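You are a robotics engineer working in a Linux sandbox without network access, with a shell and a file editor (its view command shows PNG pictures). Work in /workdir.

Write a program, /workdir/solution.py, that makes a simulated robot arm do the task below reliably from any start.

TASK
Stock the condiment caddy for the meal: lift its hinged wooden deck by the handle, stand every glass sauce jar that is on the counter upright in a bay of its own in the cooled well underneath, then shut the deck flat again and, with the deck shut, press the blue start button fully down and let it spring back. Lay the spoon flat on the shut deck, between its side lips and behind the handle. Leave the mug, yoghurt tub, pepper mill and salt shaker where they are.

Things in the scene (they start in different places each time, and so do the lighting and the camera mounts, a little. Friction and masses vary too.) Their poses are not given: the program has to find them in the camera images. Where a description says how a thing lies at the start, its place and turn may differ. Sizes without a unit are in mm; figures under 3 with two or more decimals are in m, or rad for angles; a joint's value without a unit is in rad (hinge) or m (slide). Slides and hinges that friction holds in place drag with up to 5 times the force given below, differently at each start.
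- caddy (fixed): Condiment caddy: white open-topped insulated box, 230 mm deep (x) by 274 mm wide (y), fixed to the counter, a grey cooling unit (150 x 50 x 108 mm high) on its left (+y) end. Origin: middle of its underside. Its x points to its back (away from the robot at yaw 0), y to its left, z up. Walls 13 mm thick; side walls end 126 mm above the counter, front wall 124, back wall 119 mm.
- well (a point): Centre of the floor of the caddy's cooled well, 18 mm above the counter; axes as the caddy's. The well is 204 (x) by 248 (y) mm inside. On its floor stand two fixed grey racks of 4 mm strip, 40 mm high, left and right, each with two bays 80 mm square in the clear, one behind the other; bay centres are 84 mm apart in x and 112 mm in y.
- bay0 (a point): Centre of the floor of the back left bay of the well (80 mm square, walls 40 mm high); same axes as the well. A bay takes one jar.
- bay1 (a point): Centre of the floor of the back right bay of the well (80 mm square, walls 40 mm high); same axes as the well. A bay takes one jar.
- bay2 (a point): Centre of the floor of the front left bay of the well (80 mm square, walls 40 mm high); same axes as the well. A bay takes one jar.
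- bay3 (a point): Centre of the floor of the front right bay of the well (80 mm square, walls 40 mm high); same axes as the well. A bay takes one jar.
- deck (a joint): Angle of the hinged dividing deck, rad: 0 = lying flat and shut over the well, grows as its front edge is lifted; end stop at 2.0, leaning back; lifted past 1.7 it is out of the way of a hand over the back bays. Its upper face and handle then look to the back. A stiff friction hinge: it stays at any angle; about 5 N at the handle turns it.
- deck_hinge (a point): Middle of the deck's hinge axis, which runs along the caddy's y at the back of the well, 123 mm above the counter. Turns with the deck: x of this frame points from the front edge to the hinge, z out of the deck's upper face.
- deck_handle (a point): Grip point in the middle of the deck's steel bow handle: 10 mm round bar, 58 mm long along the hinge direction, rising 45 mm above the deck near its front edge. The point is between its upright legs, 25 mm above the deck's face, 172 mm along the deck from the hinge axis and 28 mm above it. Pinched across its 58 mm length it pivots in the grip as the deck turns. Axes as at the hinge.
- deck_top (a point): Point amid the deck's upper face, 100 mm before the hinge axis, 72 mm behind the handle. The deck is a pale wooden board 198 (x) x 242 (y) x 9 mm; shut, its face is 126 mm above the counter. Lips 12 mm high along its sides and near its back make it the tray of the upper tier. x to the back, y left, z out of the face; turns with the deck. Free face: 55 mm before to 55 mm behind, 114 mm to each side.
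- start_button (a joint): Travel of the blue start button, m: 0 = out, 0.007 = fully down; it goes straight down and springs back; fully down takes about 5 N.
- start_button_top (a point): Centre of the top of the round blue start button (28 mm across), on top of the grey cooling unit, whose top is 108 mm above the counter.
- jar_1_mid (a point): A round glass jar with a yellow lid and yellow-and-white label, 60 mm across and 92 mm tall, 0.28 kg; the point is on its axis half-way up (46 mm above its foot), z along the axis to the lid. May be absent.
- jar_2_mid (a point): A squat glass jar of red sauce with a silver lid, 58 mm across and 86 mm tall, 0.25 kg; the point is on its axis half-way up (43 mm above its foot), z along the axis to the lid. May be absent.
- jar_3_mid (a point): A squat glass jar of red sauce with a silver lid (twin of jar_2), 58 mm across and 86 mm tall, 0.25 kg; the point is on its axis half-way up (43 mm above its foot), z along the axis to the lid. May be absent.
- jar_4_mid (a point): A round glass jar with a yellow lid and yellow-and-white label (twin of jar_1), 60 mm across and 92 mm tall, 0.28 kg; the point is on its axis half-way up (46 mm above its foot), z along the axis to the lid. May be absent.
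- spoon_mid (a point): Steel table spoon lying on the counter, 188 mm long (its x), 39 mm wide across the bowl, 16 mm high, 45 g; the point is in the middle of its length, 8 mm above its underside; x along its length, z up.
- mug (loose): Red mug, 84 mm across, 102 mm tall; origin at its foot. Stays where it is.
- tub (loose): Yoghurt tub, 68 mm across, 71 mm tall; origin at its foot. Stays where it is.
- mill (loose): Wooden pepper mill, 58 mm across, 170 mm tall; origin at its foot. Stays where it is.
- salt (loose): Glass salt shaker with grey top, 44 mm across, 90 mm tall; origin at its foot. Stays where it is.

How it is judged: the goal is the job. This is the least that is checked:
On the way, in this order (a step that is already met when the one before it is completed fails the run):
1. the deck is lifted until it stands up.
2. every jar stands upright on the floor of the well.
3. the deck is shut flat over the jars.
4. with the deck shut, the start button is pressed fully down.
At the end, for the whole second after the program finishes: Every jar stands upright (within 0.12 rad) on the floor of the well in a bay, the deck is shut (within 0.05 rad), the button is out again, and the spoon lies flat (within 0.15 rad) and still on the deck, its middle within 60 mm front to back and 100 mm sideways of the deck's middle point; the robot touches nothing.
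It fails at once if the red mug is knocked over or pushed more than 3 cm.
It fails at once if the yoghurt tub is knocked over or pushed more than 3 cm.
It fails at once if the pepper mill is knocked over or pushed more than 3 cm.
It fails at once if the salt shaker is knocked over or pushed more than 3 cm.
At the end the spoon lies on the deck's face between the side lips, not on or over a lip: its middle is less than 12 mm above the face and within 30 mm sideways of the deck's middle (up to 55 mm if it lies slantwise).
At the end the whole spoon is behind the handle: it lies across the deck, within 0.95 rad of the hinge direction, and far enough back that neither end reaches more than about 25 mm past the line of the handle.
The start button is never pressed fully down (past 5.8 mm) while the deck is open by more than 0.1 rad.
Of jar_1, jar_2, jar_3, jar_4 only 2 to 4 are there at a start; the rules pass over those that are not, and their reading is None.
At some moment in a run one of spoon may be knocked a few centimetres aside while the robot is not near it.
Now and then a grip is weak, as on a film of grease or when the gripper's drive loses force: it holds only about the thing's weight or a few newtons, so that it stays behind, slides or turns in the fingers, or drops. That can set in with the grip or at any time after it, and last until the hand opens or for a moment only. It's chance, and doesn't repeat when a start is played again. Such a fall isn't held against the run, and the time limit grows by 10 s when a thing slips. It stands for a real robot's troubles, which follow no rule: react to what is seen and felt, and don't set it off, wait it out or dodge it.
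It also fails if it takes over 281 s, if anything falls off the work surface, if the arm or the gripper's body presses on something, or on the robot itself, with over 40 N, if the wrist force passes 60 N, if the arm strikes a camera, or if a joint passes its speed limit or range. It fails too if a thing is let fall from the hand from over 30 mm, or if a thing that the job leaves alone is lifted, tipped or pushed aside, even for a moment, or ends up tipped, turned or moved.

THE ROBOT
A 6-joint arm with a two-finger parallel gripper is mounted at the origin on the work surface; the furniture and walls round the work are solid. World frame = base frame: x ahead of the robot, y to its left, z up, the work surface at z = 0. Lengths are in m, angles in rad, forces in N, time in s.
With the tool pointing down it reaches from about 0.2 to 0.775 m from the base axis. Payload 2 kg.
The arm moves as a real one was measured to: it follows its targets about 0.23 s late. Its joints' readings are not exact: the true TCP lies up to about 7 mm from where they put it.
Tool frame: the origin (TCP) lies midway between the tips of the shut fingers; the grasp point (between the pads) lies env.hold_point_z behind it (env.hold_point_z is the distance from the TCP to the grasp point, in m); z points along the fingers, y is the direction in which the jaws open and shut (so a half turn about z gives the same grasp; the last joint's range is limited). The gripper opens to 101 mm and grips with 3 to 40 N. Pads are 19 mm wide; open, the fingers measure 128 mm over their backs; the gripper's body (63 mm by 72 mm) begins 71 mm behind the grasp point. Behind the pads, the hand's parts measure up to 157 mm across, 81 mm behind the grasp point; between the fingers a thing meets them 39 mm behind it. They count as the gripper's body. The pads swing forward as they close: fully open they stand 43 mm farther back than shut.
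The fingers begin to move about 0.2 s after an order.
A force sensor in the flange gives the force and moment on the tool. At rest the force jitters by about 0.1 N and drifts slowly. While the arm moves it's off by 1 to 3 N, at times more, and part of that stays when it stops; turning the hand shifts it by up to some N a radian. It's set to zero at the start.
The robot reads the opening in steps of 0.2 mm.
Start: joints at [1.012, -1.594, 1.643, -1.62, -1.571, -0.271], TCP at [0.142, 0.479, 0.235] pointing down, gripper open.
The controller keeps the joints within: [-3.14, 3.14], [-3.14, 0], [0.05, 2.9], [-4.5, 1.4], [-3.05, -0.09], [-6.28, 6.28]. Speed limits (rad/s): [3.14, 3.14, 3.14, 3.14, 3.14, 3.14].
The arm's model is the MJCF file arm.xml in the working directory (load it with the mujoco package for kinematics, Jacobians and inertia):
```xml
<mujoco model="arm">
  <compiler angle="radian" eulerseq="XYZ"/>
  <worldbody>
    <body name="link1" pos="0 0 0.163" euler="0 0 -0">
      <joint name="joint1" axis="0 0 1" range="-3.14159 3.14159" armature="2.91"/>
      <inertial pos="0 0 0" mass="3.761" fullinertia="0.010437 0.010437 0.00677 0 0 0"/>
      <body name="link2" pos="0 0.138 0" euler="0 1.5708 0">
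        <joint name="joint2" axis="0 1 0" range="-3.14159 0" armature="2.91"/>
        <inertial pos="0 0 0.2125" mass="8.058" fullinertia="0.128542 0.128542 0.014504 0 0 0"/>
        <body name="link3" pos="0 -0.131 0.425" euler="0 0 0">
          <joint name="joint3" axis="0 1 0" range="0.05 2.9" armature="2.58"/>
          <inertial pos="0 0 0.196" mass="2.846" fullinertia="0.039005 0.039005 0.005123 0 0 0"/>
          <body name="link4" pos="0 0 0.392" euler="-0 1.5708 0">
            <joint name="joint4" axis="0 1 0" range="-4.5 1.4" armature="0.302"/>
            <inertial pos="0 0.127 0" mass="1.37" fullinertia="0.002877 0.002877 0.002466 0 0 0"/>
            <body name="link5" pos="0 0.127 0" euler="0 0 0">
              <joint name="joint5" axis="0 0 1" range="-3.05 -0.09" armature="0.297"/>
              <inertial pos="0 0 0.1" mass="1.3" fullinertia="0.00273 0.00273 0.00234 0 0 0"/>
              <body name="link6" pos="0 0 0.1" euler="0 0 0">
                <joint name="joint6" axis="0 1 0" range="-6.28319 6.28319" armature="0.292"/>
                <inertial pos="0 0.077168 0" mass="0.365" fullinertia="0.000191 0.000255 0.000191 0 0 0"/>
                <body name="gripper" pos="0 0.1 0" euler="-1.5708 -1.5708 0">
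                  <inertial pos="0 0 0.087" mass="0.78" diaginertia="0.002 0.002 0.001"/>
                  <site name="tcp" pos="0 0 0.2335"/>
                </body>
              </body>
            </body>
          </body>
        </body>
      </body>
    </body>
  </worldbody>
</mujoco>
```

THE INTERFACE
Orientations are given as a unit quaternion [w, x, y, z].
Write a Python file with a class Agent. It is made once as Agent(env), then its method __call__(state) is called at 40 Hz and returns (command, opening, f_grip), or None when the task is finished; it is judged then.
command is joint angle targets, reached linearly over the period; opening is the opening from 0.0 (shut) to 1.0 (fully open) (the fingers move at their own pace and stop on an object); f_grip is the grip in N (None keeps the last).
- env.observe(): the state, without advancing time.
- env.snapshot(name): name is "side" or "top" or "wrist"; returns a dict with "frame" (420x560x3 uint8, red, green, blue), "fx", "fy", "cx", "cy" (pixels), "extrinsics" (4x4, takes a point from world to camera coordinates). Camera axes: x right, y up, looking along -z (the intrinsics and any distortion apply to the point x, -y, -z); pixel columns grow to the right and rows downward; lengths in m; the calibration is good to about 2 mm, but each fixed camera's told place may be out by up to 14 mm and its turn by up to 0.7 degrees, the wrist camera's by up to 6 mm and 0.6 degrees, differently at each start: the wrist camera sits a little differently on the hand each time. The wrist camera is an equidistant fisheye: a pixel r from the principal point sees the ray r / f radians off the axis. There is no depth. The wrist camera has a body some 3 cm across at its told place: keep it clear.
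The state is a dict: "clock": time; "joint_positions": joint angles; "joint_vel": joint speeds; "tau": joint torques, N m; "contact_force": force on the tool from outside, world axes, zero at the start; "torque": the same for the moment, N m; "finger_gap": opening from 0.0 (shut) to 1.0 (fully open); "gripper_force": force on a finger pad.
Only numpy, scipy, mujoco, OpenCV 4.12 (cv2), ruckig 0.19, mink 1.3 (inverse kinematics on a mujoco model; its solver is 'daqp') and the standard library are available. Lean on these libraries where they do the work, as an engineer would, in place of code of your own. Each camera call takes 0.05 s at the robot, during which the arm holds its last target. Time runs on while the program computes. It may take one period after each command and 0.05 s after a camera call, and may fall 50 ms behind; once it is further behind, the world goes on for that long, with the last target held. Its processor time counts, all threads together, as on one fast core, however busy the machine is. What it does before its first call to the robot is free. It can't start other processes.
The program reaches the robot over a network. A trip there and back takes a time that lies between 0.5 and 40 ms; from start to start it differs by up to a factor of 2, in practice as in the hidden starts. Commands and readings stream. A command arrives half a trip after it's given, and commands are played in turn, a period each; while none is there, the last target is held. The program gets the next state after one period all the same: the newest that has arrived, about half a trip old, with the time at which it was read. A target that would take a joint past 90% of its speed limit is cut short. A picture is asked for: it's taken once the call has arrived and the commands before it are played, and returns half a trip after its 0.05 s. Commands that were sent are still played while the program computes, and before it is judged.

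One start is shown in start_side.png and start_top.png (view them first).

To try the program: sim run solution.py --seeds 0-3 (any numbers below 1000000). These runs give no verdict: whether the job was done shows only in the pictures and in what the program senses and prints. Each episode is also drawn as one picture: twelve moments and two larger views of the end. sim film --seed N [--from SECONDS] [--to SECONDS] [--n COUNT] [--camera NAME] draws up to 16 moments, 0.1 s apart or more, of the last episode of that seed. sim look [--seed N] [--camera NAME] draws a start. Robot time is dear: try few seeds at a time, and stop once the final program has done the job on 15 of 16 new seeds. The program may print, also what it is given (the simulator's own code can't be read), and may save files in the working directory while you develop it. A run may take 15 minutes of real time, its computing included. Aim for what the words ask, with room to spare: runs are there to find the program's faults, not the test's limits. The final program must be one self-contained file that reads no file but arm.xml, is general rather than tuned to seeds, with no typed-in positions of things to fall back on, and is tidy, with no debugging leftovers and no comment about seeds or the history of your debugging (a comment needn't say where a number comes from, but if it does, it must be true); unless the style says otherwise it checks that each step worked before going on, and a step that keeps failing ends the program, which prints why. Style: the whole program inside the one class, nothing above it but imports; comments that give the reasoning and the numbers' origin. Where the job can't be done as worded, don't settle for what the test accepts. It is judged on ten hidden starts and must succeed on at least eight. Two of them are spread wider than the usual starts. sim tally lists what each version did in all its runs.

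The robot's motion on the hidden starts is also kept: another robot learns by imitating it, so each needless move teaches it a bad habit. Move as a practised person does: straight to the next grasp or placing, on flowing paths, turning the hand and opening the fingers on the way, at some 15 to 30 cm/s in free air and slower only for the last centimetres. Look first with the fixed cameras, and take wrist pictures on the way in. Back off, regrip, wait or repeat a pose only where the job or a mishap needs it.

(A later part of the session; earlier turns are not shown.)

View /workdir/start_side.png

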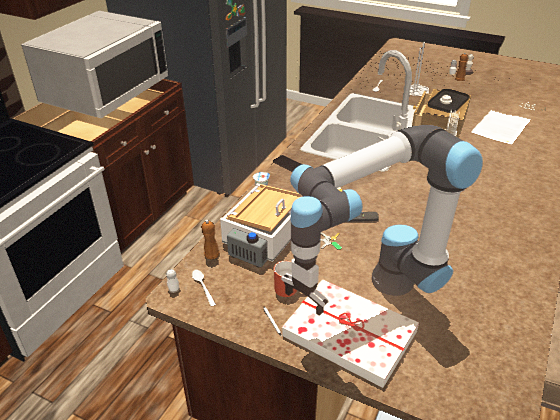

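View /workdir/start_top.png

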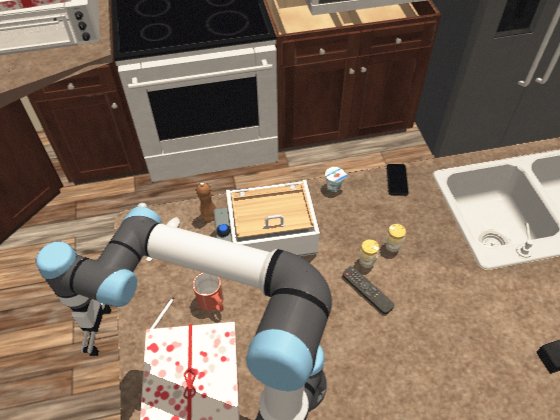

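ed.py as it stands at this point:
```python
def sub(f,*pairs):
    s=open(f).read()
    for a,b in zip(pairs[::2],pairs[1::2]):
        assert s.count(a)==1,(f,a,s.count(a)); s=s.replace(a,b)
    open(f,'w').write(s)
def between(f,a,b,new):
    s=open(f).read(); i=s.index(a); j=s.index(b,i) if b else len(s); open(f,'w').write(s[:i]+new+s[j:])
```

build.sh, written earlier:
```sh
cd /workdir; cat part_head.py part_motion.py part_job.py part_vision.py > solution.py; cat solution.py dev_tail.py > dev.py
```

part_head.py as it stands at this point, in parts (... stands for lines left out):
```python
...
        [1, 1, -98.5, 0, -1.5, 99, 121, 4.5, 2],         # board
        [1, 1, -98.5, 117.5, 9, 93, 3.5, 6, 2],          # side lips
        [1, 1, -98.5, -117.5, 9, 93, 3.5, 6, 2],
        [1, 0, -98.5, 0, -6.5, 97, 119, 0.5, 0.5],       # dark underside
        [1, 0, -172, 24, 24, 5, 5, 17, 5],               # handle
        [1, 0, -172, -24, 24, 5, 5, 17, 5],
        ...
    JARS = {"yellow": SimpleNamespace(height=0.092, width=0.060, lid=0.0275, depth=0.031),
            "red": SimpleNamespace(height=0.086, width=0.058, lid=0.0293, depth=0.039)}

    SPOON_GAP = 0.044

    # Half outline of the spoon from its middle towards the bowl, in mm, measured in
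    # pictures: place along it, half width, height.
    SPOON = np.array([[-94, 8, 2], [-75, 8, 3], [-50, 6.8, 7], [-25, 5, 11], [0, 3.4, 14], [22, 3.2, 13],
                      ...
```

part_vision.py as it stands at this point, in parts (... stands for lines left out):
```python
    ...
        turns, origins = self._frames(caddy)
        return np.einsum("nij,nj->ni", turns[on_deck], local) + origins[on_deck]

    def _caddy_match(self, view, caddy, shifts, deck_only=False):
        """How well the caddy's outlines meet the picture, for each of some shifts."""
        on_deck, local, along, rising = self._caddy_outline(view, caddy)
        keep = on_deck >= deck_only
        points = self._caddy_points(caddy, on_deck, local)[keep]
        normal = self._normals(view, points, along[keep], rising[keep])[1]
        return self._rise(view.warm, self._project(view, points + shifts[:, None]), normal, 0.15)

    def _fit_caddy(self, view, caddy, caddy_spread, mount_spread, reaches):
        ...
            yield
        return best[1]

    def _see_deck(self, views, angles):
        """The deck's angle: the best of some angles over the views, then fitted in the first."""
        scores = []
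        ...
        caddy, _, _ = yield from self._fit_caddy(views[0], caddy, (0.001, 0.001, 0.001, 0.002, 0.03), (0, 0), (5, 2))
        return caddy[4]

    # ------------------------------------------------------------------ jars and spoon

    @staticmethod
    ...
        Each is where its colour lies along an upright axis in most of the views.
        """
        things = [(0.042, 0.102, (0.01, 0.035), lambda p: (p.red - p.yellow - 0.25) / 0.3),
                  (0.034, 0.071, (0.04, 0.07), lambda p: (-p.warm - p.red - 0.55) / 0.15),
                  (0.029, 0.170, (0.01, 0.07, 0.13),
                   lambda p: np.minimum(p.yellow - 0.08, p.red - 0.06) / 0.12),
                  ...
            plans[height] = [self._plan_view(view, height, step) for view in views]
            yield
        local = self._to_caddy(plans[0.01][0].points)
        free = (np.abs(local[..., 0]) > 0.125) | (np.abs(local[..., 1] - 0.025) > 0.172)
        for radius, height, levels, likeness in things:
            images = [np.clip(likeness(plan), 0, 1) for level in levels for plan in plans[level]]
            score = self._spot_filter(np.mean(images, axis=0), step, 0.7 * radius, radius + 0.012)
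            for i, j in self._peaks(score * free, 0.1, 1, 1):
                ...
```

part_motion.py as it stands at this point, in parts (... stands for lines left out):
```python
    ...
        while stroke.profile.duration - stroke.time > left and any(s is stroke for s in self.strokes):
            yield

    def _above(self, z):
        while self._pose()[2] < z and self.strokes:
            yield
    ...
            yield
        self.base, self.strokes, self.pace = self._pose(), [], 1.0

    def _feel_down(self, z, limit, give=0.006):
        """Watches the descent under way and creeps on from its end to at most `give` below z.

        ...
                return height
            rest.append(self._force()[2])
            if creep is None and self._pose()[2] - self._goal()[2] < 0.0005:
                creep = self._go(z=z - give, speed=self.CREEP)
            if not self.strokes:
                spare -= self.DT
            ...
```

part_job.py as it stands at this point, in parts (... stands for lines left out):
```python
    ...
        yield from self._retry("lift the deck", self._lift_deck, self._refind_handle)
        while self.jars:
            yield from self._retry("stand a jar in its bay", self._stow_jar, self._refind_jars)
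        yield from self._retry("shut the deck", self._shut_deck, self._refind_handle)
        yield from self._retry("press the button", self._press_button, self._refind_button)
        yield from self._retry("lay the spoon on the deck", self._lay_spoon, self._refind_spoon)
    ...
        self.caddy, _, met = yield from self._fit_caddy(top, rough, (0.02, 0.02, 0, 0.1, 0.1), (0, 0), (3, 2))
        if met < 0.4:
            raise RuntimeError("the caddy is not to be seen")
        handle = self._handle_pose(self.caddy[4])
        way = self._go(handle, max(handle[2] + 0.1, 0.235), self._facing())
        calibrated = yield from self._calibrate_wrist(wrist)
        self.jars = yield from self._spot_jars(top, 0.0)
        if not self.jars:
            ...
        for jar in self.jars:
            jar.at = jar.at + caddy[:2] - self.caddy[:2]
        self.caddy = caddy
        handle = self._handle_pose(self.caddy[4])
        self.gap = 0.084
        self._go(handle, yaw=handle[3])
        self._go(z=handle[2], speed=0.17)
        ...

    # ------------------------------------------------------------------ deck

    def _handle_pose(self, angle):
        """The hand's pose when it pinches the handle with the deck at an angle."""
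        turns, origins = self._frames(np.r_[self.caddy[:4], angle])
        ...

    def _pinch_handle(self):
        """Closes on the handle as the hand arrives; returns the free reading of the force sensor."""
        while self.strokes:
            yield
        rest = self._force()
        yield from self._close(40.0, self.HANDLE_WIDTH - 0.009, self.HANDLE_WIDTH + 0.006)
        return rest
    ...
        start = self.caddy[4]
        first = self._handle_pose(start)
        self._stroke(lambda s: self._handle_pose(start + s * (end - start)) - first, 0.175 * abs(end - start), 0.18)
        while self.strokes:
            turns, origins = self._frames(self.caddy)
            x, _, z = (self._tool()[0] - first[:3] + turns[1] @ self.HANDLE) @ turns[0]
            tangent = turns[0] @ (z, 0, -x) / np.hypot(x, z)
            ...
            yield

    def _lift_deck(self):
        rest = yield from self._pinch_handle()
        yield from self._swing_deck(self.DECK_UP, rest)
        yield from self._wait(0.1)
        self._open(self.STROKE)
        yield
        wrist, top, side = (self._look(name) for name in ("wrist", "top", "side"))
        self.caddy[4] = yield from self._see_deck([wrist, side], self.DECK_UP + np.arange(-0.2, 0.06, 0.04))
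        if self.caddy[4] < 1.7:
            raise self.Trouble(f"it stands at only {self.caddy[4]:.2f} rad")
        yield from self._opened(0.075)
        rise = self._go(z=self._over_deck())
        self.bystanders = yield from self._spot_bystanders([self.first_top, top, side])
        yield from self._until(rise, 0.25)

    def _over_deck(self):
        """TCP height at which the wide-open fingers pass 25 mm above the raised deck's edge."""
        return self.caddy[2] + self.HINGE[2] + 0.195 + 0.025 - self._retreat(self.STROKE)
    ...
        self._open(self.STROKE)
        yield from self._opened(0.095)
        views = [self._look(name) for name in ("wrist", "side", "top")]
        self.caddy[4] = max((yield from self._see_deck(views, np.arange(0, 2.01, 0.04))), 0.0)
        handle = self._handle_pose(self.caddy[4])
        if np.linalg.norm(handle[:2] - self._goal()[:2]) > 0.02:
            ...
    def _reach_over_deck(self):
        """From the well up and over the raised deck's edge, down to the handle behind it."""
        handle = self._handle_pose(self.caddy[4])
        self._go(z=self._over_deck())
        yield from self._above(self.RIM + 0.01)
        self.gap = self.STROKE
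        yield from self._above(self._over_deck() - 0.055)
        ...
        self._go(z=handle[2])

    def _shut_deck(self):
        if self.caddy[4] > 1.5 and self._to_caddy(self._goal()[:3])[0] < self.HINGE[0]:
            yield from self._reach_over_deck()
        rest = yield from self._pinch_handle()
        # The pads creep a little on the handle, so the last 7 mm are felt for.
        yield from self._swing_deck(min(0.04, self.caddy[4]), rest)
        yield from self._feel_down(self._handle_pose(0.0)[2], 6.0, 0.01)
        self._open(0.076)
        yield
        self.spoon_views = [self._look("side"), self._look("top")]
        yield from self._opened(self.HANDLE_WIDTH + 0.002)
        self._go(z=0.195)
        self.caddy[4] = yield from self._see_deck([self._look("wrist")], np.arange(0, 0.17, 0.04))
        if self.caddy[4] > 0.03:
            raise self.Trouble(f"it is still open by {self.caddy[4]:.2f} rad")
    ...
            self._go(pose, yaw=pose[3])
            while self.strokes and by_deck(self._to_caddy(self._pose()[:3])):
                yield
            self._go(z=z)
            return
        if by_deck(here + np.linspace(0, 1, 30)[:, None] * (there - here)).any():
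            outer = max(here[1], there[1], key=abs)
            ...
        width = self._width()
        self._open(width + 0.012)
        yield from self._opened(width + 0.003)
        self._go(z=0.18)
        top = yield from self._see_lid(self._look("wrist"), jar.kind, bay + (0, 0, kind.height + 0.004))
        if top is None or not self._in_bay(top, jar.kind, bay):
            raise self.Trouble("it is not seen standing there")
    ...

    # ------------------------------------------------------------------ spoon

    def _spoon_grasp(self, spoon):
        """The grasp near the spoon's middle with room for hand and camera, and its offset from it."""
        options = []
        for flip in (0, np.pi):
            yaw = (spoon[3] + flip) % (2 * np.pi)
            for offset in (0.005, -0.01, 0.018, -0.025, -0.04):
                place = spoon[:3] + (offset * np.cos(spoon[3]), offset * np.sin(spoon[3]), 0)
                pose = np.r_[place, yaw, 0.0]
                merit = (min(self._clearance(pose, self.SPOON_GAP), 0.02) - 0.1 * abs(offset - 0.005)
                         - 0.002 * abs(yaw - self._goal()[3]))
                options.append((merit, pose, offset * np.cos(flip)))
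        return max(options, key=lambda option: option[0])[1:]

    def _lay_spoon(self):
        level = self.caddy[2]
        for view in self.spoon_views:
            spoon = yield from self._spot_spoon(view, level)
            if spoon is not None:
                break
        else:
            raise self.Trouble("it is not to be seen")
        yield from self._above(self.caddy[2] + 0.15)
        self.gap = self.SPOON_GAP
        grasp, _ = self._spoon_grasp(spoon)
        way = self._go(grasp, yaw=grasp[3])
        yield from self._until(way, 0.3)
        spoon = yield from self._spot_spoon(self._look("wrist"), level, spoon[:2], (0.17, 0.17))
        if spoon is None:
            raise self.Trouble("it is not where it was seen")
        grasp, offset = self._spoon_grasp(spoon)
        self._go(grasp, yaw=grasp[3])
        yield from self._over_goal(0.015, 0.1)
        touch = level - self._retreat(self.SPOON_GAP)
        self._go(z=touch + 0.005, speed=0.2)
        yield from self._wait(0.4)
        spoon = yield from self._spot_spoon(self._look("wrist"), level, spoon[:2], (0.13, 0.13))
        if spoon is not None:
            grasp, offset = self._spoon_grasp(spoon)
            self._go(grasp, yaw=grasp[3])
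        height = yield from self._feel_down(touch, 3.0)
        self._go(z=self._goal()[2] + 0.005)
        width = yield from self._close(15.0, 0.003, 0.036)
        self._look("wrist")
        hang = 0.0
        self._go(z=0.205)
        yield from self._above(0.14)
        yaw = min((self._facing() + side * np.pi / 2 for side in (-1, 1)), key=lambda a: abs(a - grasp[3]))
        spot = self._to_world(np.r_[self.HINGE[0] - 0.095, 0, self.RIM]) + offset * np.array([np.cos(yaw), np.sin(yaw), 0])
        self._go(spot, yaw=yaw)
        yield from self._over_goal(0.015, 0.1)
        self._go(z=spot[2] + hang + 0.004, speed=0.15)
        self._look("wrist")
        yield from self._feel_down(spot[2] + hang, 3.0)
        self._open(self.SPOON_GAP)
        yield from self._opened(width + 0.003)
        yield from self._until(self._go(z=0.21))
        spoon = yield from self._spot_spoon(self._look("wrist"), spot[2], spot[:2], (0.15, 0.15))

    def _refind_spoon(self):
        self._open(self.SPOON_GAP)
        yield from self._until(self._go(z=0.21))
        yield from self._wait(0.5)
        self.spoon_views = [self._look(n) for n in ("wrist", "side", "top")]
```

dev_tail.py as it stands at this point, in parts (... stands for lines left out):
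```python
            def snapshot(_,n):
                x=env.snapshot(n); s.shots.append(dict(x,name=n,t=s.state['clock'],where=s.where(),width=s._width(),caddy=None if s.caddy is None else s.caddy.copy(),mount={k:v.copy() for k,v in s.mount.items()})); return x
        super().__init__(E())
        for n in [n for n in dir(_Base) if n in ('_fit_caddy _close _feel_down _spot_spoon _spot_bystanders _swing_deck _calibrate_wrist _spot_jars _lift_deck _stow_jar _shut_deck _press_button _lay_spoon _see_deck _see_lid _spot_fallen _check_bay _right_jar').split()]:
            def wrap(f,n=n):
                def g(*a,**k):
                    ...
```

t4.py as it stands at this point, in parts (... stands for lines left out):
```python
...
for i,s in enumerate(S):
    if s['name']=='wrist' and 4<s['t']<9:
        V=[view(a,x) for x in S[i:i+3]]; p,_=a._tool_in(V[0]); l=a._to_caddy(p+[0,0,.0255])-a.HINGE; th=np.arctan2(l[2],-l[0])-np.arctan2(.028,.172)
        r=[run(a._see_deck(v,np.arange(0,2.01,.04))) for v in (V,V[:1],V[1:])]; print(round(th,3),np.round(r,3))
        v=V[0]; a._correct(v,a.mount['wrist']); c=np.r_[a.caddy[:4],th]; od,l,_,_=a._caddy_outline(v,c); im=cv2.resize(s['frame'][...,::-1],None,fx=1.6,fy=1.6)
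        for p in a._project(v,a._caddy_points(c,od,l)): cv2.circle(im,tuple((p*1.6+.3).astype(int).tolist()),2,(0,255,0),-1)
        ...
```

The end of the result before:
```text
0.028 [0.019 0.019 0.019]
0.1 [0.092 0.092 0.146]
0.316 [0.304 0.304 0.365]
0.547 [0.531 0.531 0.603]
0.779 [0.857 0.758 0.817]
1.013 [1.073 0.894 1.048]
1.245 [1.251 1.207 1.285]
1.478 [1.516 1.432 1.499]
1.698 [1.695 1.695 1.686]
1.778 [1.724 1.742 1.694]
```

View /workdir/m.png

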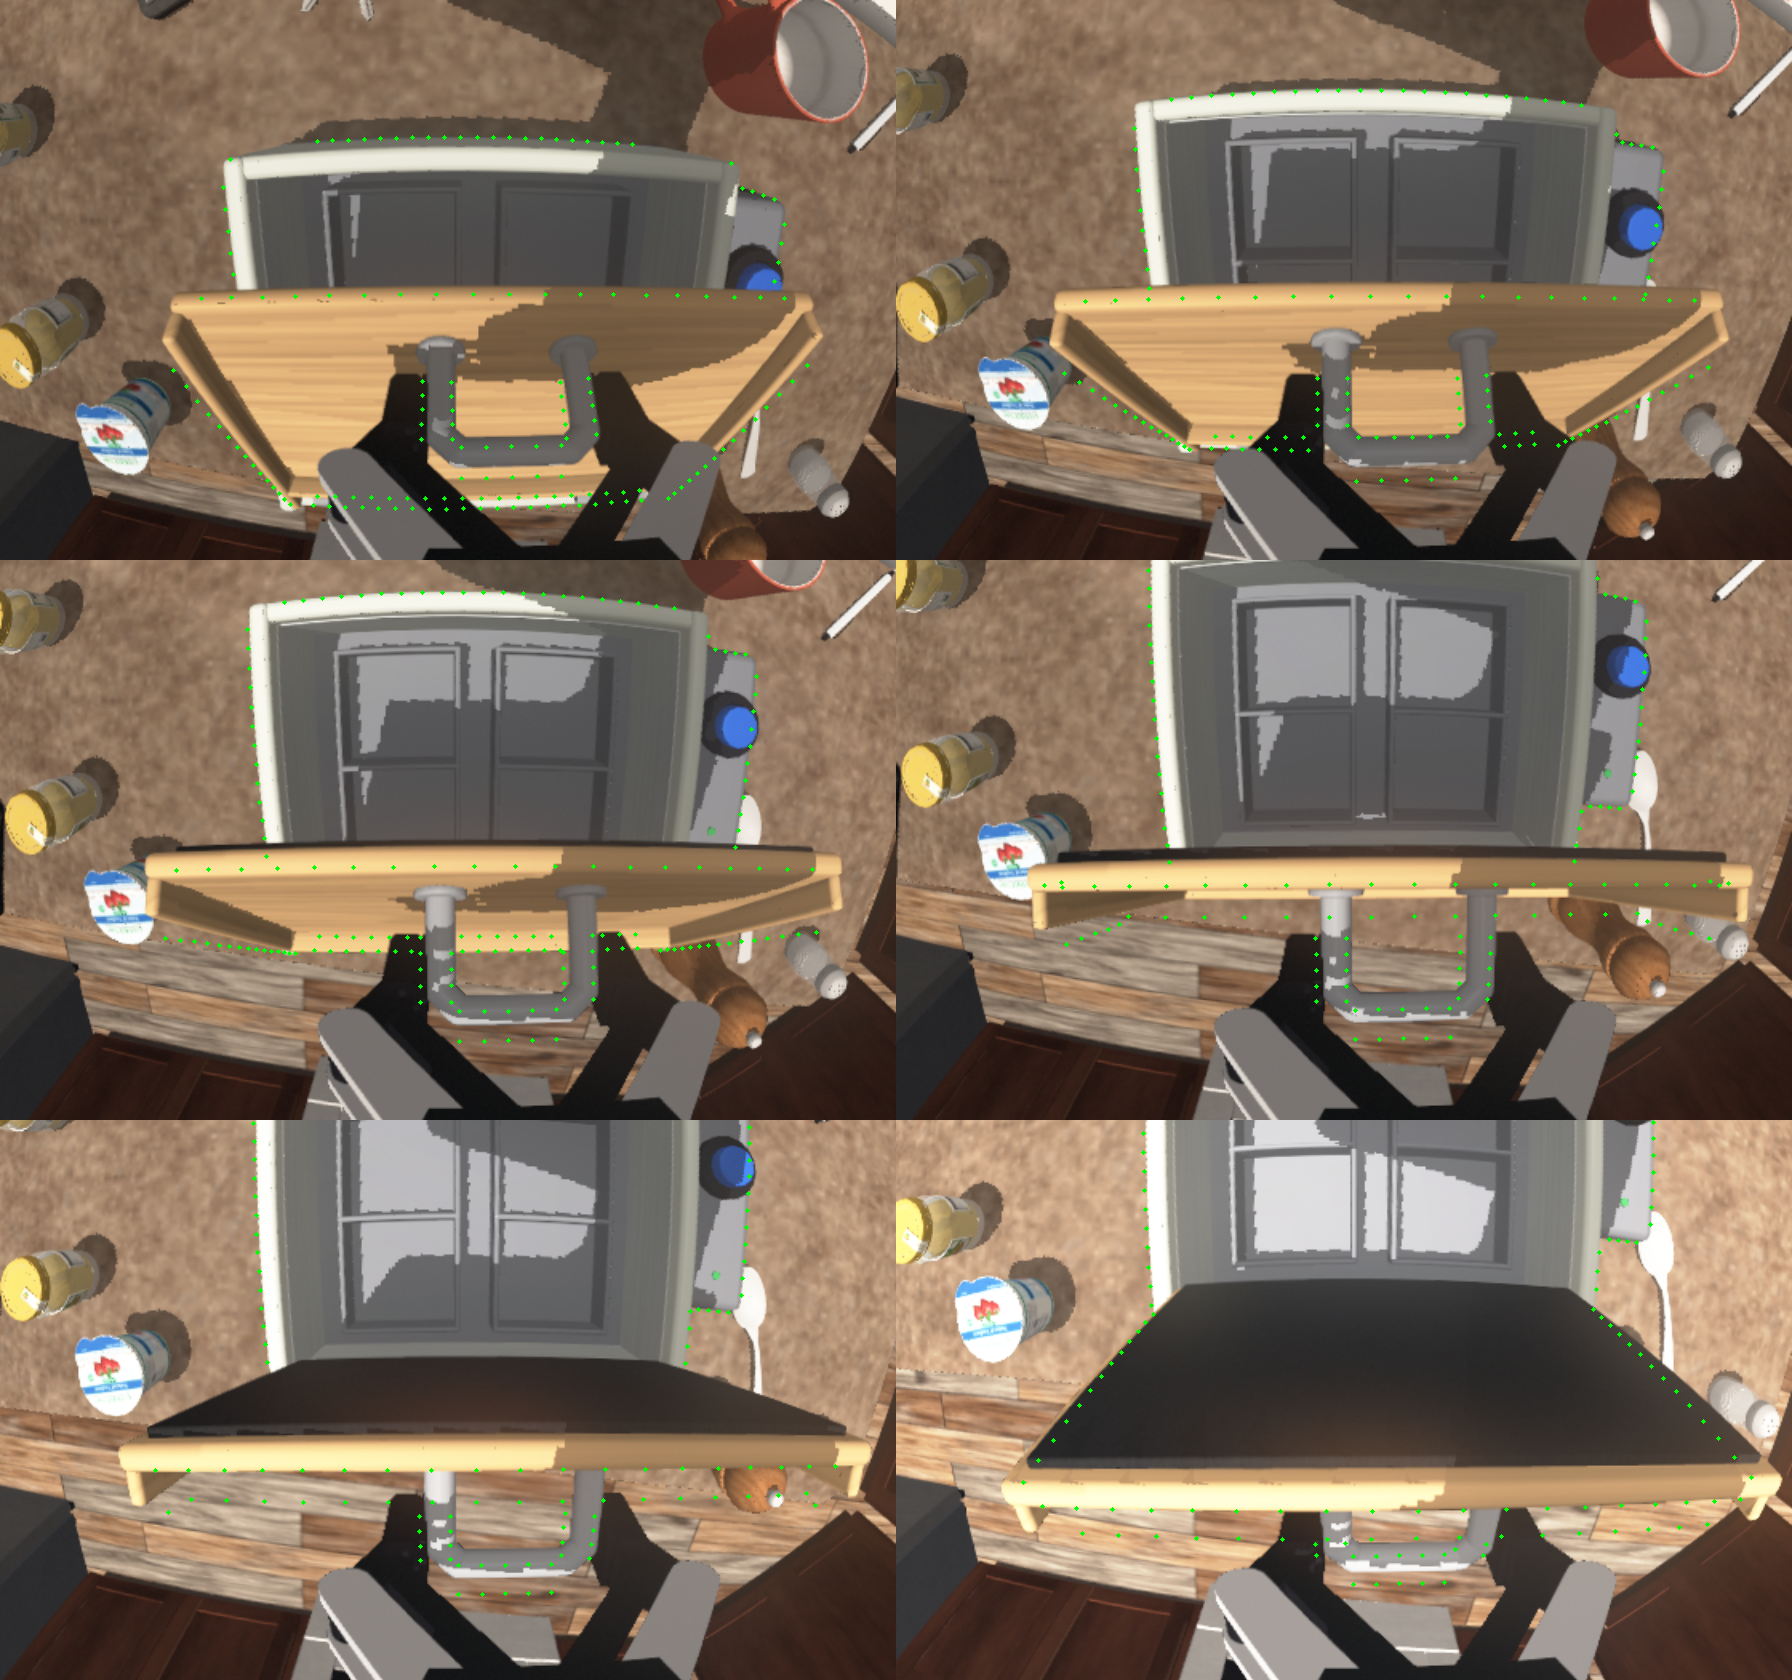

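```bash
cd /workdir; python - <<'E'
from ed import *
sub('part_head.py','[1, 0, -98.5, 0, -6.5, 97, 119, 0.5, 0.5],   ','[1, 0, -98.5, 0, -7.5, 94, 116, 1.5, 0.5],   ','    SPOON_GAP = 0.044\n\n','')
between('part_vision.py','    def _see_deck','    # ------------------------------------------------------------------ jars and spoon','''    def _see_deck(self, views, low, high):
        """The deck's angle between two bounds at which its outlines best meet some views."""
        best = -np.inf, None
        for first in np.arange(low, high, 0.12):
            angles, score = first + np.arange(0, 0.12, 0.006), 0.0
            for view in views:
                caddy = np.r_[self.caddy[:4], first + 0.06]
                on_deck, local, along, rising = self._caddy_outline(view, caddy)
                on_deck, local, along, rising = (a[on_deck == 1] for a in (on_deck, local, along, rising))
                normal = self._normals(view, self._caddy_points(caddy, on_deck, local), along, rising)[1]
                points = np.array([self._caddy_points(np.r_[caddy[:4], a], on_deck, local) for a in angles])
                score = score + self._rise(view.warm, self._project(view, points), normal, 0.3)
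            # An edge is met over a few steps; smoothing finds their middle.
            score = np.convolve(np.pad(score, 1, "edge"), (1, 2, 1), "valid")
            best = max(best, (score.max(), angles[score.argmax()]))
            yield
        return best[1]

''')
sub('part_vision.py','caddy, shifts, deck_only=False):','caddy, shifts):','''        keep = on_deck >= deck_only
        points = self._caddy_points(caddy, on_deck, local)[keep]
        normal = self._normals(view, points, along[keep], rising[keep])[1]
''','''        points = self._caddy_points(caddy, on_deck, local)
        normal = self._normals(view, points, along, rising)[1]
''','''(np.abs(local[..., 1] - 0.025) > 0.172)
''','''(np.abs(local[..., 1] - 0.025) > 0.172)
        free &= np.linalg.norm(plans[0.01][0].points, axis=2) > 0.2      # the arm's own foot
''','lambda p: (-p.warm - p.red - 0.55) / 0.15),','lambda p: (-p.warm - p.red - 0.35) / 0.3),')
sub('part_motion.py','def _feel_down(self, z, limit, give=0.006):','def _feel_down(self, z, limit, give=0.006, xy=None):','self._go(z=z - give, speed','self._go(xy, z - give, speed')
between('part_job.py','    def _handle_pose','    def _over_deck','''    def _pinch_point(self, angle):
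        """Where the pads hold the handle, from the hinge, in the caddy's axes.

        Pivoting under load, the pads creep along its legs: some 8 mm away from the deck as it
        is lifted, and back as it is shut. The path allows for that.
        """
        point = self.HANDLE + (0, 0, 0.009 * np.sin(min(angle, np.pi / 2)) ** 2 - 0.003)
        return cv2.Rodrigues(np.array([0.0, angle, 0.0]))[0] @ point

    def _handle_pose(self, angle):
        """The hand's pose when it pinches the handle with the deck at an angle."""
        ahead = self.env.hold_point_z + self._retreat(self.HANDLE_WIDTH)
        return np.r_[self._to_world(self.HINGE + self._pinch_point(angle)) - (0, 0, ahead), self._facing(), 0.0]

    def _swing_deck(self, end):
        """Pinches the handle as the hand arrives and leads it round the hinge.

        The hand gives way to forces that do not turn the deck.
        """
        yield from self._arrive()
        rest, start = self._force(), self.caddy[4]
        # The handle cannot centre itself, so the first finger meets it gently; the full
        # grip is for a hinge that may drag with 25 N.
        yield from self._close(15.0, self.HANDLE_WIDTH - 0.009, self.HANDLE_WIDTH + 0.006)
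        self.grip = 40.0
        first, axes = self._handle_pose(start), self._frames(self.caddy)[0][0]
        self._stroke(lambda s: self._handle_pose(start + s * (end - start)) - first, 0.175 * abs(end - start), 0.18)
        while self.strokes:
            x, _, z = (self._tool()[0] - first[:3]) @ axes + self._pinch_point(start)
            tangent = axes @ (z, 0, -x) / np.hypot(x, z)
            force = self._force() - rest
            # 0.2 mm/s per N: at the arm's 15 N/mm and its lag, more would oscillate.
            self.base[:3] += 0.0002 * self.DT * (force - tangent * (force @ tangent))
            yield

    def _lift_deck(self):
        yield from self._swing_deck(self.DECK_UP)
        yield from self._wait(0.1)
        self._open(self.STROKE)
        yield
        top, side, wrist = (self._look(name) for name in ("top", "side", "wrist"))
        self.caddy[4] = yield from self._see_deck([wrist, side, top], self.DECK_UP - 0.24, self.DECK_UP + 0.1)
        if self.caddy[4] < 1.7:
            raise self.Trouble(f"it stands at only {self.caddy[4]:.2f} rad")
        yield from self._opened(0.075)
        rise = self._go(z=self._over_deck())
        self.bystanders = yield from self._spot_bystanders([self.first_top, top, side])
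        yield from self._until(rise, 0.25)

''')
sub('part_job.py','np.arange(0, 2.01, 0.04))), 0.0)','0.0, 2.0)), 0.0)',
'''        self._go(z=self._over_deck())
        yield from self._above(self.RIM + 0.01)''','''        yield from self._above(self.RIM + 0.01)''',
'''        rest = yield from self._pinch_handle()
        # The pads creep a little on the handle, so the last 7 mm are felt for.
        yield from self._swing_deck(min(0.04, self.caddy[4]), rest)
        yield from self._feel_down(self._handle_pose(0.0)[2], 6.0, 0.01)
''','''        # How far the pads creep varies, so the last 6 mm are felt for.
        near = min(0.035, self.caddy[4])
        yield from self._swing_deck(near)
        past = self._goal() + self._handle_pose(-0.07) - self._handle_pose(near)
        yield from self._feel_down(past[2], 5.0, 0.0, past)
''','np.arange(0, 0.17, 0.04))','-0.03, 0.2)',
'''        self._go(z=0.18)
        top =''','''        self._go(z=0.18 if len(self.jars) > 1 else self._over_deck())
        top =''',
'''            self._go(z=z)
''','''            self._go(z=z, speed=0.15)
''','''        while self.strokes:
            yield
        yield from self._close(15.0, 0.045''','''        yield from self._arrive()
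        yield from self._close(15.0, 0.045''',
'''        if self.caddy[4] > 1.5 and self._to_caddy(self._goal()[:3])[0] < self.HINGE[0]:
            yield from self._reach_over_deck()
''','',
'''        yield from self._retry("shut the deck"''','''        yield from self._reach_over_deck()
        yield from self._retry("shut the deck"''',
'''self._handle_pose(self.caddy[4])
        yield from self._above(self.RIM + 0.01)''','''self._handle_pose(self.caddy[4])
        self._go(z=self._over_deck())
        yield from self._above(self.RIM + 0.01)''')
sub('part_motion.py','    def _above(self','''    def _arrive(self):
        while self.strokes:
            yield

    def _above(self''')
between('part_job.py','    def _spoon_grasp',None,'''    def _spoon_grasp(self, spoon):
        """The grasp near the spoon's middle with room for hand and camera: pose, opening, and
        how far ahead of the spoon's middle, along the tool's x, it is."""
        options = []
        for flip in (0, np.pi):
            yaw = (spoon[3] + flip) % (2 * np.pi)
            for offset in (0.005, -0.01, 0.018, -0.025, -0.04):
                # To the touch the spoon is a wedge from handle to bowl, wider than its neck looks.
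                gap = 0.031 + 0.15 * offset + 0.012
                pose = np.r_[spoon[:3] + (offset * np.cos(spoon[3]), offset * np.sin(spoon[3]), 0), yaw, 0.0]
                merit = (min(self._clearance(pose, gap), 0.015) - 0.1 * abs(offset - 0.005)
                         - 0.002 * abs(yaw - self._goal()[3]))
                options.append((merit, pose, gap, offset * np.cos(flip)))
        return max(options, key=lambda option: option[0])[1:]

    def _lay_spoon(self):
        ahead, hang = yield from self._pick_spoon()
        # High enough to swing the spoon over the mill and the handle.
        self._go(z=self.caddy[2] + 0.2)
        yield from self._above(self.caddy[2] + 0.145)
        yaw = min((self._facing() + side * np.pi / 2 for side in (-1, 1)), key=lambda a: abs(a - self._goal()[3]))
        spot = self._to_world(self.TRAY)
        self._go(spot + ahead * np.array([np.cos(yaw), np.sin(yaw), 0]), yaw=yaw)
        yield from self._over_goal(0.015, 0.1)
        self._go(z=spot[2] + hang + 0.003, speed=0.15)
        yield from self._feel_down(spot[2] + hang, 3.0)
        width = self._width()
        self._open(width + 0.012)
        yield from self._opened(width + 0.003)
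        yield from self._until(self._go(z=self.caddy[2] + 0.2))
        spoon = yield from self._spot_spoon(self._look("wrist"), spot[2], spot[:2], (0.15, 0.15))
        if spoon is None or not self._well_laid(spoon):
            raise self.Trouble("it is not seen lying across the deck's middle")

    def _well_laid(self, spoon):
        x, y, z = self._to_caddy(spoon[:3]) - self.TRAY
        return abs(x) < 0.025 and abs(y) < 0.018 and abs(z) < 0.005 and abs(np.cos(spoon[3] - self.caddy[3])) < 0.25

    def _find_spoon(self):
        """The spoon on the counter or, after a mishap, on the deck."""
        for level in (0.0, self.RIM):
            for view in self.spoon_views:
                spoon = yield from self._spot_spoon(view, self.caddy[2] + level)
                if spoon is not None and self._over_box(spoon[:2]) == (level > 0):
                    return spoon
        raise self.Trouble("it is not to be seen")

    def _over_box(self, xy):
        return bool(np.all(np.abs(self._to_caddy(np.r_[xy, 0])[:2]) < (0.115, 0.137)))

    def _pick_spoon(self):
        """Grasps the spoon; returns the grasp's offset along it and its height above its underside."""
        spoon = yield from self._find_spoon()
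        level = spoon[2]
        yield from self._above(self.caddy[2] + 0.15)
        grasp, self.gap, _ = self._spoon_grasp(spoon)
        yield from self._until(self._go(grasp, yaw=grasp[3]), 0.3)
        # It may have been knocked aside since the fixed cameras saw it.
        spoon = yield from self._spot_spoon(self._look("wrist"), level, spoon[:2], (0.19, 0.19))
        if spoon is None:
            raise self.Trouble("it is not where it was seen")
        grasp, self.gap, ahead = self._spoon_grasp(spoon)
        self._go(grasp, yaw=grasp[3])
        yield from self._over_goal(0.015, 0.1)
        touch = level - self._retreat(self.gap)
        self._go(z=touch + 0.004, speed=0.2)
        yield from self._wait(0.4)
        closer = yield from self._spot_spoon(self._look("wrist"), level, spoon[:2], (0.16, 0.16))
        if closer is not None:
            if np.linalg.norm(closer[:2] - spoon[:2]) > 0.012:
                raise self.Trouble("it has moved")
            yaw = grasp[3] + (closer[3] - spoon[3] + np.pi) % (2 * np.pi) - np.pi
            self._go(closer[:2] + ahead * np.array([np.cos(yaw), np.sin(yaw)]), yaw=yaw)
        yield from self._feel_down(touch, 3.0)
        # The tips swing 3 mm forward as they close, and should end just off the surface.
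        hang = 0.004 - self._retreat(self.gap)
        self._go(z=self._goal()[2] + 0.004)
        yield from self._close(20.0, 0.012, 0.042)
        return ahead, hang

    def _refind_spoon(self):
        self._open(0.045)
        yield from self._opened(0.04)
        yield from self._until(self._go(z=self.caddy[2] + 0.21))
        yield from self._wait(0.5)
        self.spoon_views = [self._look(name) for name in ("wrist", "side", "top")]

''')
sub('part_head.py','    BAYS =','    TRAY = np.array([0.0, 0.0, 0.126])           # middle of the shut deck\'s free face\n    BAYS =')
sub('dev_tail.py',"_check_bay","_check_bay _find_spoon")
E
sh build.sh; sed -i 's/np.arange(0,2.01,.04)/0,2/' t4.py; python t4.py; sim run dev.py --seeds 2-7 | tee out.txt; for n in $(grep -o 'log [0-9]*' out.txt | cut -d' ' -f2); do echo == $n; python rep.py $n | grep -v -e None$ -e 'caddy top' -e 'caddy side' | cut -c1-220; done
```

```text
0.028 [0.018 0.018 0.036]
0.1 [0.09  0.09  0.186]
0.316 [0.39  0.3   0.396]
0.547 [0.528 0.528 0.63 ]
0.779 [0.852 0.75  0.852]
1.013 [1.08  0.978 1.08 ]
1.245 [1.302 1.2   1.302]
1.478 [1.524 1.434 1.524]
1.698 [1.674 1.65  1.686]
1.778 [1.722 1.722 1.722]
seed 2: ran (57.29 s)
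  peaks (forces smoothed over 0.04 s; joint_speed as a share of its limit): {'wrist_N': 31.36, 'joint_speed': 0.48}
  printed:
    log 199246445
seed 3: ran (40.58 s)
  peaks (forces smoothed over 0.04 s; joint_speed as a share of its limit): {'wrist_N': 29.13, 'joint_speed': 0.51}
  printed:
    log 199246232
seed 4: ran (40.63 s)
  peaks (forces smoothed over 0.04 s; joint_speed as a share of its limit): {'wrist_N': 30.31, 'joint_speed': 0.53}
  printed:
    log 199247680
seed 5: ran (40.29 s)
  peaks (forces smoothed over 0.04 s; joint_speed as a share of its limit): {'wrist_N': 27.9, 'joint_speed': 0.48}
  printed:
    log 199246299
seed 6: ran (49.13 s)
  peaks (forces smoothed over 0.04 s; joint_speed as a share of its limit): {'wrist_N': 28.68, 'joint_speed': 0.5}
  printed:
    log 199724906
seed 7: ran (40.48 s)
  peaks (forces smoothed over 0.04 s; joint_speed as a share of its limit): {'wrist_N': 34.29, 'joint_speed': 0.61}
  printed:
    log 199742648
seed 2 drawn, picture: /workdir/pics/film_11_2.png
seed 3 drawn, picture: /workdir/pics/film_11_3.png
seed 4 drawn, picture: /workdir/pics/film_11_4.png
seed 5 drawn, picture: /workdir/pics/film_11_5.png
seed 6 drawn, picture: /workdir/pics/film_11_6.png
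seed 7 drawn, picture: /workdir/pics/film_11_7.png
6 run
== 199246445
0.51 _calibrate_wrist wrist True
0.78 _spot_jars top [(kind='yellow', at=([ 0.3727, -0.3905]), met=(0.925)), (kind='yellow', at=([ 0.4604, -0.3421]), met=(0.975)), (kind='red', at=([ 0.6127, -0.3063]), met=(1.0)), (kind='red', at=([ 0.5731, -0.392 ]), m
2.92 _fit_caddy wrist (([ 0.5279, -0.019 ,  0.0054, -0.1263,  0.0093]), 0.68)
3.25 _fit_caddy wrist (([ 0.5265, -0.0194,  0.0031, -0.1261,  0.    ]), 0.74)
4.47 _close  0.05730848214285715
6.97 _see_deck  1.7560000000000002
7.24 _spot_bystanders  [[ 0.342  0.258  0.042  0.102]
 [ 0.678 -0.516  0.034  0.071]
 [ 0.666  0.312  0.029  0.17 ]
 [ 0.714  0.42   0.022  0.09 ]]
10.47 _close  0.05513417658730159
12.28 _see_lid wrist [ 0.4744 -0.1535  0.2568]
14.03 _feel_down  0.08239618231559945
14.47 _see_lid wrist [ 0.4777 -0.0691  0.114 ]
17.65 _close  0.05808501984126984
19.56 _see_lid wrist [ 0.5414 -0.1613  0.2501]
21.36 _feel_down  0.06836826508967322
21.79 _see_lid wrist [ 0.5607 -0.08    0.1077]
25.15 _close  0.05808501984126984
27.58 _see_lid wrist [ 0.5083 -0.0401  0.2505]
29.38 _feel_down  0.06798746372934422
29.82 _see_lid wrist [0.4916 0.0428 0.1071]
33.55 _close  0.05513417658730159
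36.08 _see_lid wrist [ 0.5399 -0.0447  0.2573]
37.76 _feel_down  0.08296543613871818
38.19 _see_lid wrist [0.575  0.0315 0.1146]
40.92 _close  0.05715317460317461
43.99 _feel_down  0.1277510645746409
44.41 _see_deck  0.0
46.83 _feel_down  0.12763770692421705
47.03 _spot_spoon side [0.5147 0.3759 0.0032 3.2358]
47.03 _find_spoon  [0.5147 0.3759 0.0032 3.2358]
48.39 _spot_spoon wrist [0.5418 0.36   0.0039 3.3627]
49.25 _spot_spoon wrist [0.542  0.3592 0.0037 3.3595]
50.62 _feel_down  -0.0019020379161741319
51.05 _close  0.02981904761904762
54.77 _feel_down  0.1270686449579252
55.96 _spot_spoon wrist [ 0.5264 -0.0193  0.1287  4.5859]
cpu [0.0101 0.0105 0.0112 0.0125 0.0157 0.018  0.0194 0.074 ]
== 199246232
0.49 _calibrate_wrist wrist True
0.72 _spot_jars top [(kind='yellow', at=([ 0.6167, -0.3648]), met=(0.975)), (kind='red', at=([ 0.4633, -0.337 ]), met=(1.0))]
2.92 _fit_caddy wrist (([ 0.5208, -0.0219,  0.0045,  0.02  , -0.0006]), 0.69)
3.24 _fit_caddy wrist (([ 0.5205, -0.0223,  0.003 ,  0.0198,  0.006 ]), 0.75)
4.44 _close  0.05730848214285715
6.92 _see_deck  1.7560000000000002
7.22 _spot_bystanders  [[ 0.33   0.234  0.042  0.102]
 [ 0.606 -0.498  0.034  0.071]
 [ 0.666  0.276  0.029  0.17 ]
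 [ 0.672  0.36   0.022  0.09 ]]
10.49 _close  0.05808501984126984
12.24 _see_lid wrist [ 0.4771 -0.1617  0.2486]
14.12 _feel_down  0.06845698390258803
14.54 _see_lid wrist [ 0.4789 -0.0791  0.107 ]
17.79 _close  0.05513417658730159
19.79 _see_lid wrist [ 0.5548 -0.161   0.2576]
21.49 _feel_down  0.08188520848497341
21.92 _see_lid wrist [ 0.5639 -0.0767  0.1138]
24.62 _close  0.05730848214285715
27.67 _feel_down  0.1277798118111596
28.07 _see_deck  0.006000000000000005
30.52 _feel_down  0.12746621465957222
30.72 _spot_spoon side [0.5496 0.3503 0.0031 1.0534]
30.72 _find_spoon  [0.5496 0.3503 0.0031 1.0534]
32.07 _spot_spoon wrist [0.5515 0.3465 0.0037 1.0501]
32.64 _spot_spoon wrist [0.5515 0.3473 0.0035 1.0527]
33.99 _feel_down  -0.001745161697073172
34.42 _close  0.02966374007936508
38.07 _feel_down  0.1270723501719101
39.25 _spot_spoon wrist [ 0.5204 -0.0219  0.1292  1.5809]
cpu [0.0128 0.0129 0.0131 0.0131 0.0146 0.0152 0.024  0.0773]
== 199247680
0.53 _calibrate_wrist wrist True
0.70 _spot_jars top [(kind='yellow', at=([ 0.6085, -0.3493]), met=(0.925)), (kind='red', at=([ 0.409 , -0.3813]), met=(1.0))]
2.92 _fit_caddy wrist (([ 0.5522, -0.0092,  0.0049, -0.1289,  0.1316]), 0.47)
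3.26 _fit_caddy wrist (([ 0.5511, -0.0088,  0.0031, -0.1308,  0.    ]), 0.88)
4.63 _close  0.057463789682539686
7.11 _see_deck  1.7560000000000002
7.36 _spot_bystanders  [[ 0.33   0.21   0.042  0.102]
 [ 0.648 -0.246  0.034  0.071]
 [ 0.654  0.414  0.029  0.17 ]
 [ 0.672 -0.264  0.022  0.09 ]]
10.43 _close  0.05513417658730159
12.37 _see_lid wrist [ 0.5318 -0.1398  0.2585]
14.09 _feel_down  0.08186243329973011
14.54 _see_lid wrist [ 0.5026 -0.0584  0.114 ]
17.84 _close  0.05808501984126984
19.98 _see_lid wrist [ 0.5465 -0.1413  0.2488]
21.81 _feel_down  0.06909702221067754
22.25 _see_lid wrist [ 0.5842 -0.0696  0.1072]
25.02 _close  0.05715317460317461
28.12 _feel_down  0.12787616343476788
28.56 _see_deck  0.0
31.03 _feel_down  0.12772392691227108
31.23 _spot_spoon side [0.5688 0.293  0.0032 0.1135]
31.23 _find_spoon  [0.5688 0.293  0.0032 0.1135]
32.27 _spot_spoon wrist [0.5702 0.2934 0.0032 0.1108]
32.87 _spot_spoon wrist [0.5712 0.2939 0.0037 0.1104]
34.24 _feel_down  -0.0018827790654943055
34.67 _close  0.029974355158730162
38.09 _feel_down  0.12713981119135728
39.28 _spot_spoon wrist [ 0.5508 -0.0097  0.129   1.431 ]
cpu [0.0121 0.0124 0.0126 0.0128 0.0134 0.0175 0.0211 0.0716]
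== 199246299
0.49 _calibrate_wrist wrist True
0.67 _spot_jars top [(kind='yellow', at=([ 0.55 , -0.353]), met=(0.925)), (kind='red', at=([ 0.4304, -0.3659]), met=(0.975))]
2.87 _fit_caddy wrist (([ 0.5471,  0.0062,  0.0034, -0.0656,  0.2002]), 0.49)
3.19 _fit_caddy wrist (([ 0.5463,  0.0064,  0.003 , -0.0706,  0.    ]), 0.85)
4.49 _close  0.057463789682539686
6.82 _see_deck  1.7560000000000002
7.12 _spot_bystanders  [[ 0.33   0.252  0.042  0.102]
 [ 0.666 -0.252  0.034  0.071]
 [ 0.684  0.33   0.029  0.17 ]
 [ 0.456 -0.378  0.022  0.09 ]]
10.34 _close  0.05513417658730159
12.27 _see_lid wrist [ 0.515  -0.1329  0.2578]
13.97 _feel_down  0.08202424066929376
14.39 _see_lid wrist [ 0.5009 -0.0461  0.1138]
17.62 _close  0.05808501984126984
19.69 _see_lid wrist [ 0.5484 -0.1306  0.2491]
21.47 _feel_down  0.06913132600772037
21.89 _see_lid wrist [ 0.5839 -0.052   0.1065]
24.64 _close  0.05715317460317461
27.77 _feel_down  0.12724287629711406
28.17 _see_deck  0.0
30.62 _feel_down  0.12768957647441742
30.82 _spot_spoon side [0.6681 0.2659 0.0031 2.3575]
30.82 _find_spoon  [0.6681 0.2659 0.0031 2.3575]
32.04 _spot_spoon wrist [0.6683 0.2649 0.0035 2.3428]
32.62 _spot_spoon wrist [0.6675 0.2655 0.0031 2.3423]
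33.92 _feel_down  0.00027750361258990774
34.34 _close  0.023296130952380954
37.79 _feel_down  0.12820347157335954
38.97 _spot_spoon wrist [0.5464 0.0067 0.128  1.5002]
cpu [0.0126 0.0129 0.0134 0.0135 0.0168 0.0174 0.0256 0.0748]
== 199724906
0.53 _calibrate_wrist wrist True
0.75 _spot_jars top [(kind='yellow', at=([ 0.381 , -0.3673]), met=(0.975)), (kind='red', at=([ 0.5421, -0.451 ]), met=(1.0)), (kind='red', at=([ 0.5279, -0.2816]), met=(0.975))]
2.94 _fit_caddy wrist (([ 0.5374, -0.0164,  0.0062, -0.0427,  0.0114]), 0.65)
3.28 _fit_caddy wrist (([ 0.5366, -0.0169,  0.0032, -0.0425,  0.    ]), 0.7)
4.51 _close  0.057463789682539686
7.03 _see_deck  1.7560000000000002
7.28 _spot_bystanders  [[ 0.342  0.228  0.042  0.102]
 [ 0.672 -0.288  0.034  0.071]
 [ 0.708  0.228  0.029  0.17 ]
 [ 0.702  0.366  0.022  0.09 ]]
10.30 _close  0.05808501984126984
11.89 _see_lid wrist [ 0.5088 -0.1547  0.2493]
13.69 _feel_down  0.06875351534742016
14.14 _see_lid wrist [ 0.4922 -0.0706  0.1066]
17.39 _close  0.05513417658730159
19.51 _see_lid wrist [ 0.5312 -0.144   0.2567]
21.23 _feel_down  0.08300161742625795
21.70 _see_lid wrist [ 0.5757 -0.0744  0.1141]
25.19 _close  0.05808501984126984
27.84 _see_lid wrist [ 0.5057 -0.0408  0.2503]
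29.67 _feel_down  0.0679933978087798
30.12 _see_lid wrist [0.4964 0.0409 0.1074]
33.19 _close  0.05715317460317461
36.27 _feel_down  0.12773998577904924
36.69 _see_deck  0.0
39.14 _feel_down  0.1275742532856441
39.34 _spot_spoon side [0.5492 0.3279 0.0032 0.1739]
39.34 _find_spoon  [0.5492 0.3279 0.0032 0.1739]
40.57 _spot_spoon wrist [0.5495 0.3255 0.0038 0.1801]
41.17 _spot_spoon wrist [0.5501 0.3261 0.0039 0.1804]
42.57 _feel_down  -0.001961336156018345
42.99 _close  0.02981904761904762
46.57 _feel_down  0.12711982889725146
47.78 _spot_spoon wrist [ 0.5368 -0.0101  0.1295  1.5259]
cpu [0.0105 0.0105 0.012  0.0125 0.0135 0.0143 0.0207 0.051 ]
== 199742648
0.53 _calibrate_wrist wrist True
0.70 _spot_jars top [(kind='yellow', at=([ 0.3514, -0.3459]), met=(0.925)), (kind='red', at=([ 0.5787, -0.3338]), met=(1.0))]
2.87 _fit_caddy wrist (([ 0.5402,  0.0115,  0.006 , -0.0862,  0.1135]), 0.63)
3.21 _fit_caddy wrist (([ 0.5395,  0.0114,  0.0034, -0.087 ,  0.    ]), 0.83)
4.36 _close  0.057463789682539686
6.78 _see_deck  1.7560000000000002
7.03 _spot_bystanders  [[ 0.276  0.162  0.042  0.102]
 [ 0.684 -0.288  0.034  0.071]
 [ 0.702  0.27   0.029  0.17 ]
 [ 0.366  0.258  0.022  0.09 ]]
10.22 _close  0.05808501984126984
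12.17 _see_lid wrist [ 0.518  -0.1195  0.25  ]
14.02 _feel_down  0.06845164522999694
14.47 _see_lid wrist [ 0.4919 -0.0404  0.1077]
17.79 _close  0.054978869047619054
19.98 _see_lid wrist [ 0.5266 -0.1154  0.2567]
21.71 _feel_down  0.08336343648131941
22.15 _see_lid wrist [ 0.5768 -0.0482  0.114 ]
24.88 _close  0.05715317460317461
28.00 _feel_down  0.12710544559142298
28.43 _see_deck  0.0
30.93 _feel_down  0.1276148199191054
31.13 _spot_spoon side [0.3996 0.285  0.0034 3.24  ]
31.13 _find_spoon  [0.3996 0.285  0.0034 3.24  ]
32.12 _spot_spoon wrist [0.4022 0.2842 0.0036 3.2352]
32.72 _spot_spoon wrist [0.4019 0.2847 0.0035 3.2351]
34.19 _feel_down  -0.0009866288093242637
34.62 _close  0.023296130952380954
37.94 _feel_down  0.1281938300019669
39.13 _spot_spoon wrist [0.5388 0.0107 0.129  4.6132]
cpu [0.0109 0.0116 0.0117 0.0124 0.0126 0.013  0.0218 0.0668]
```

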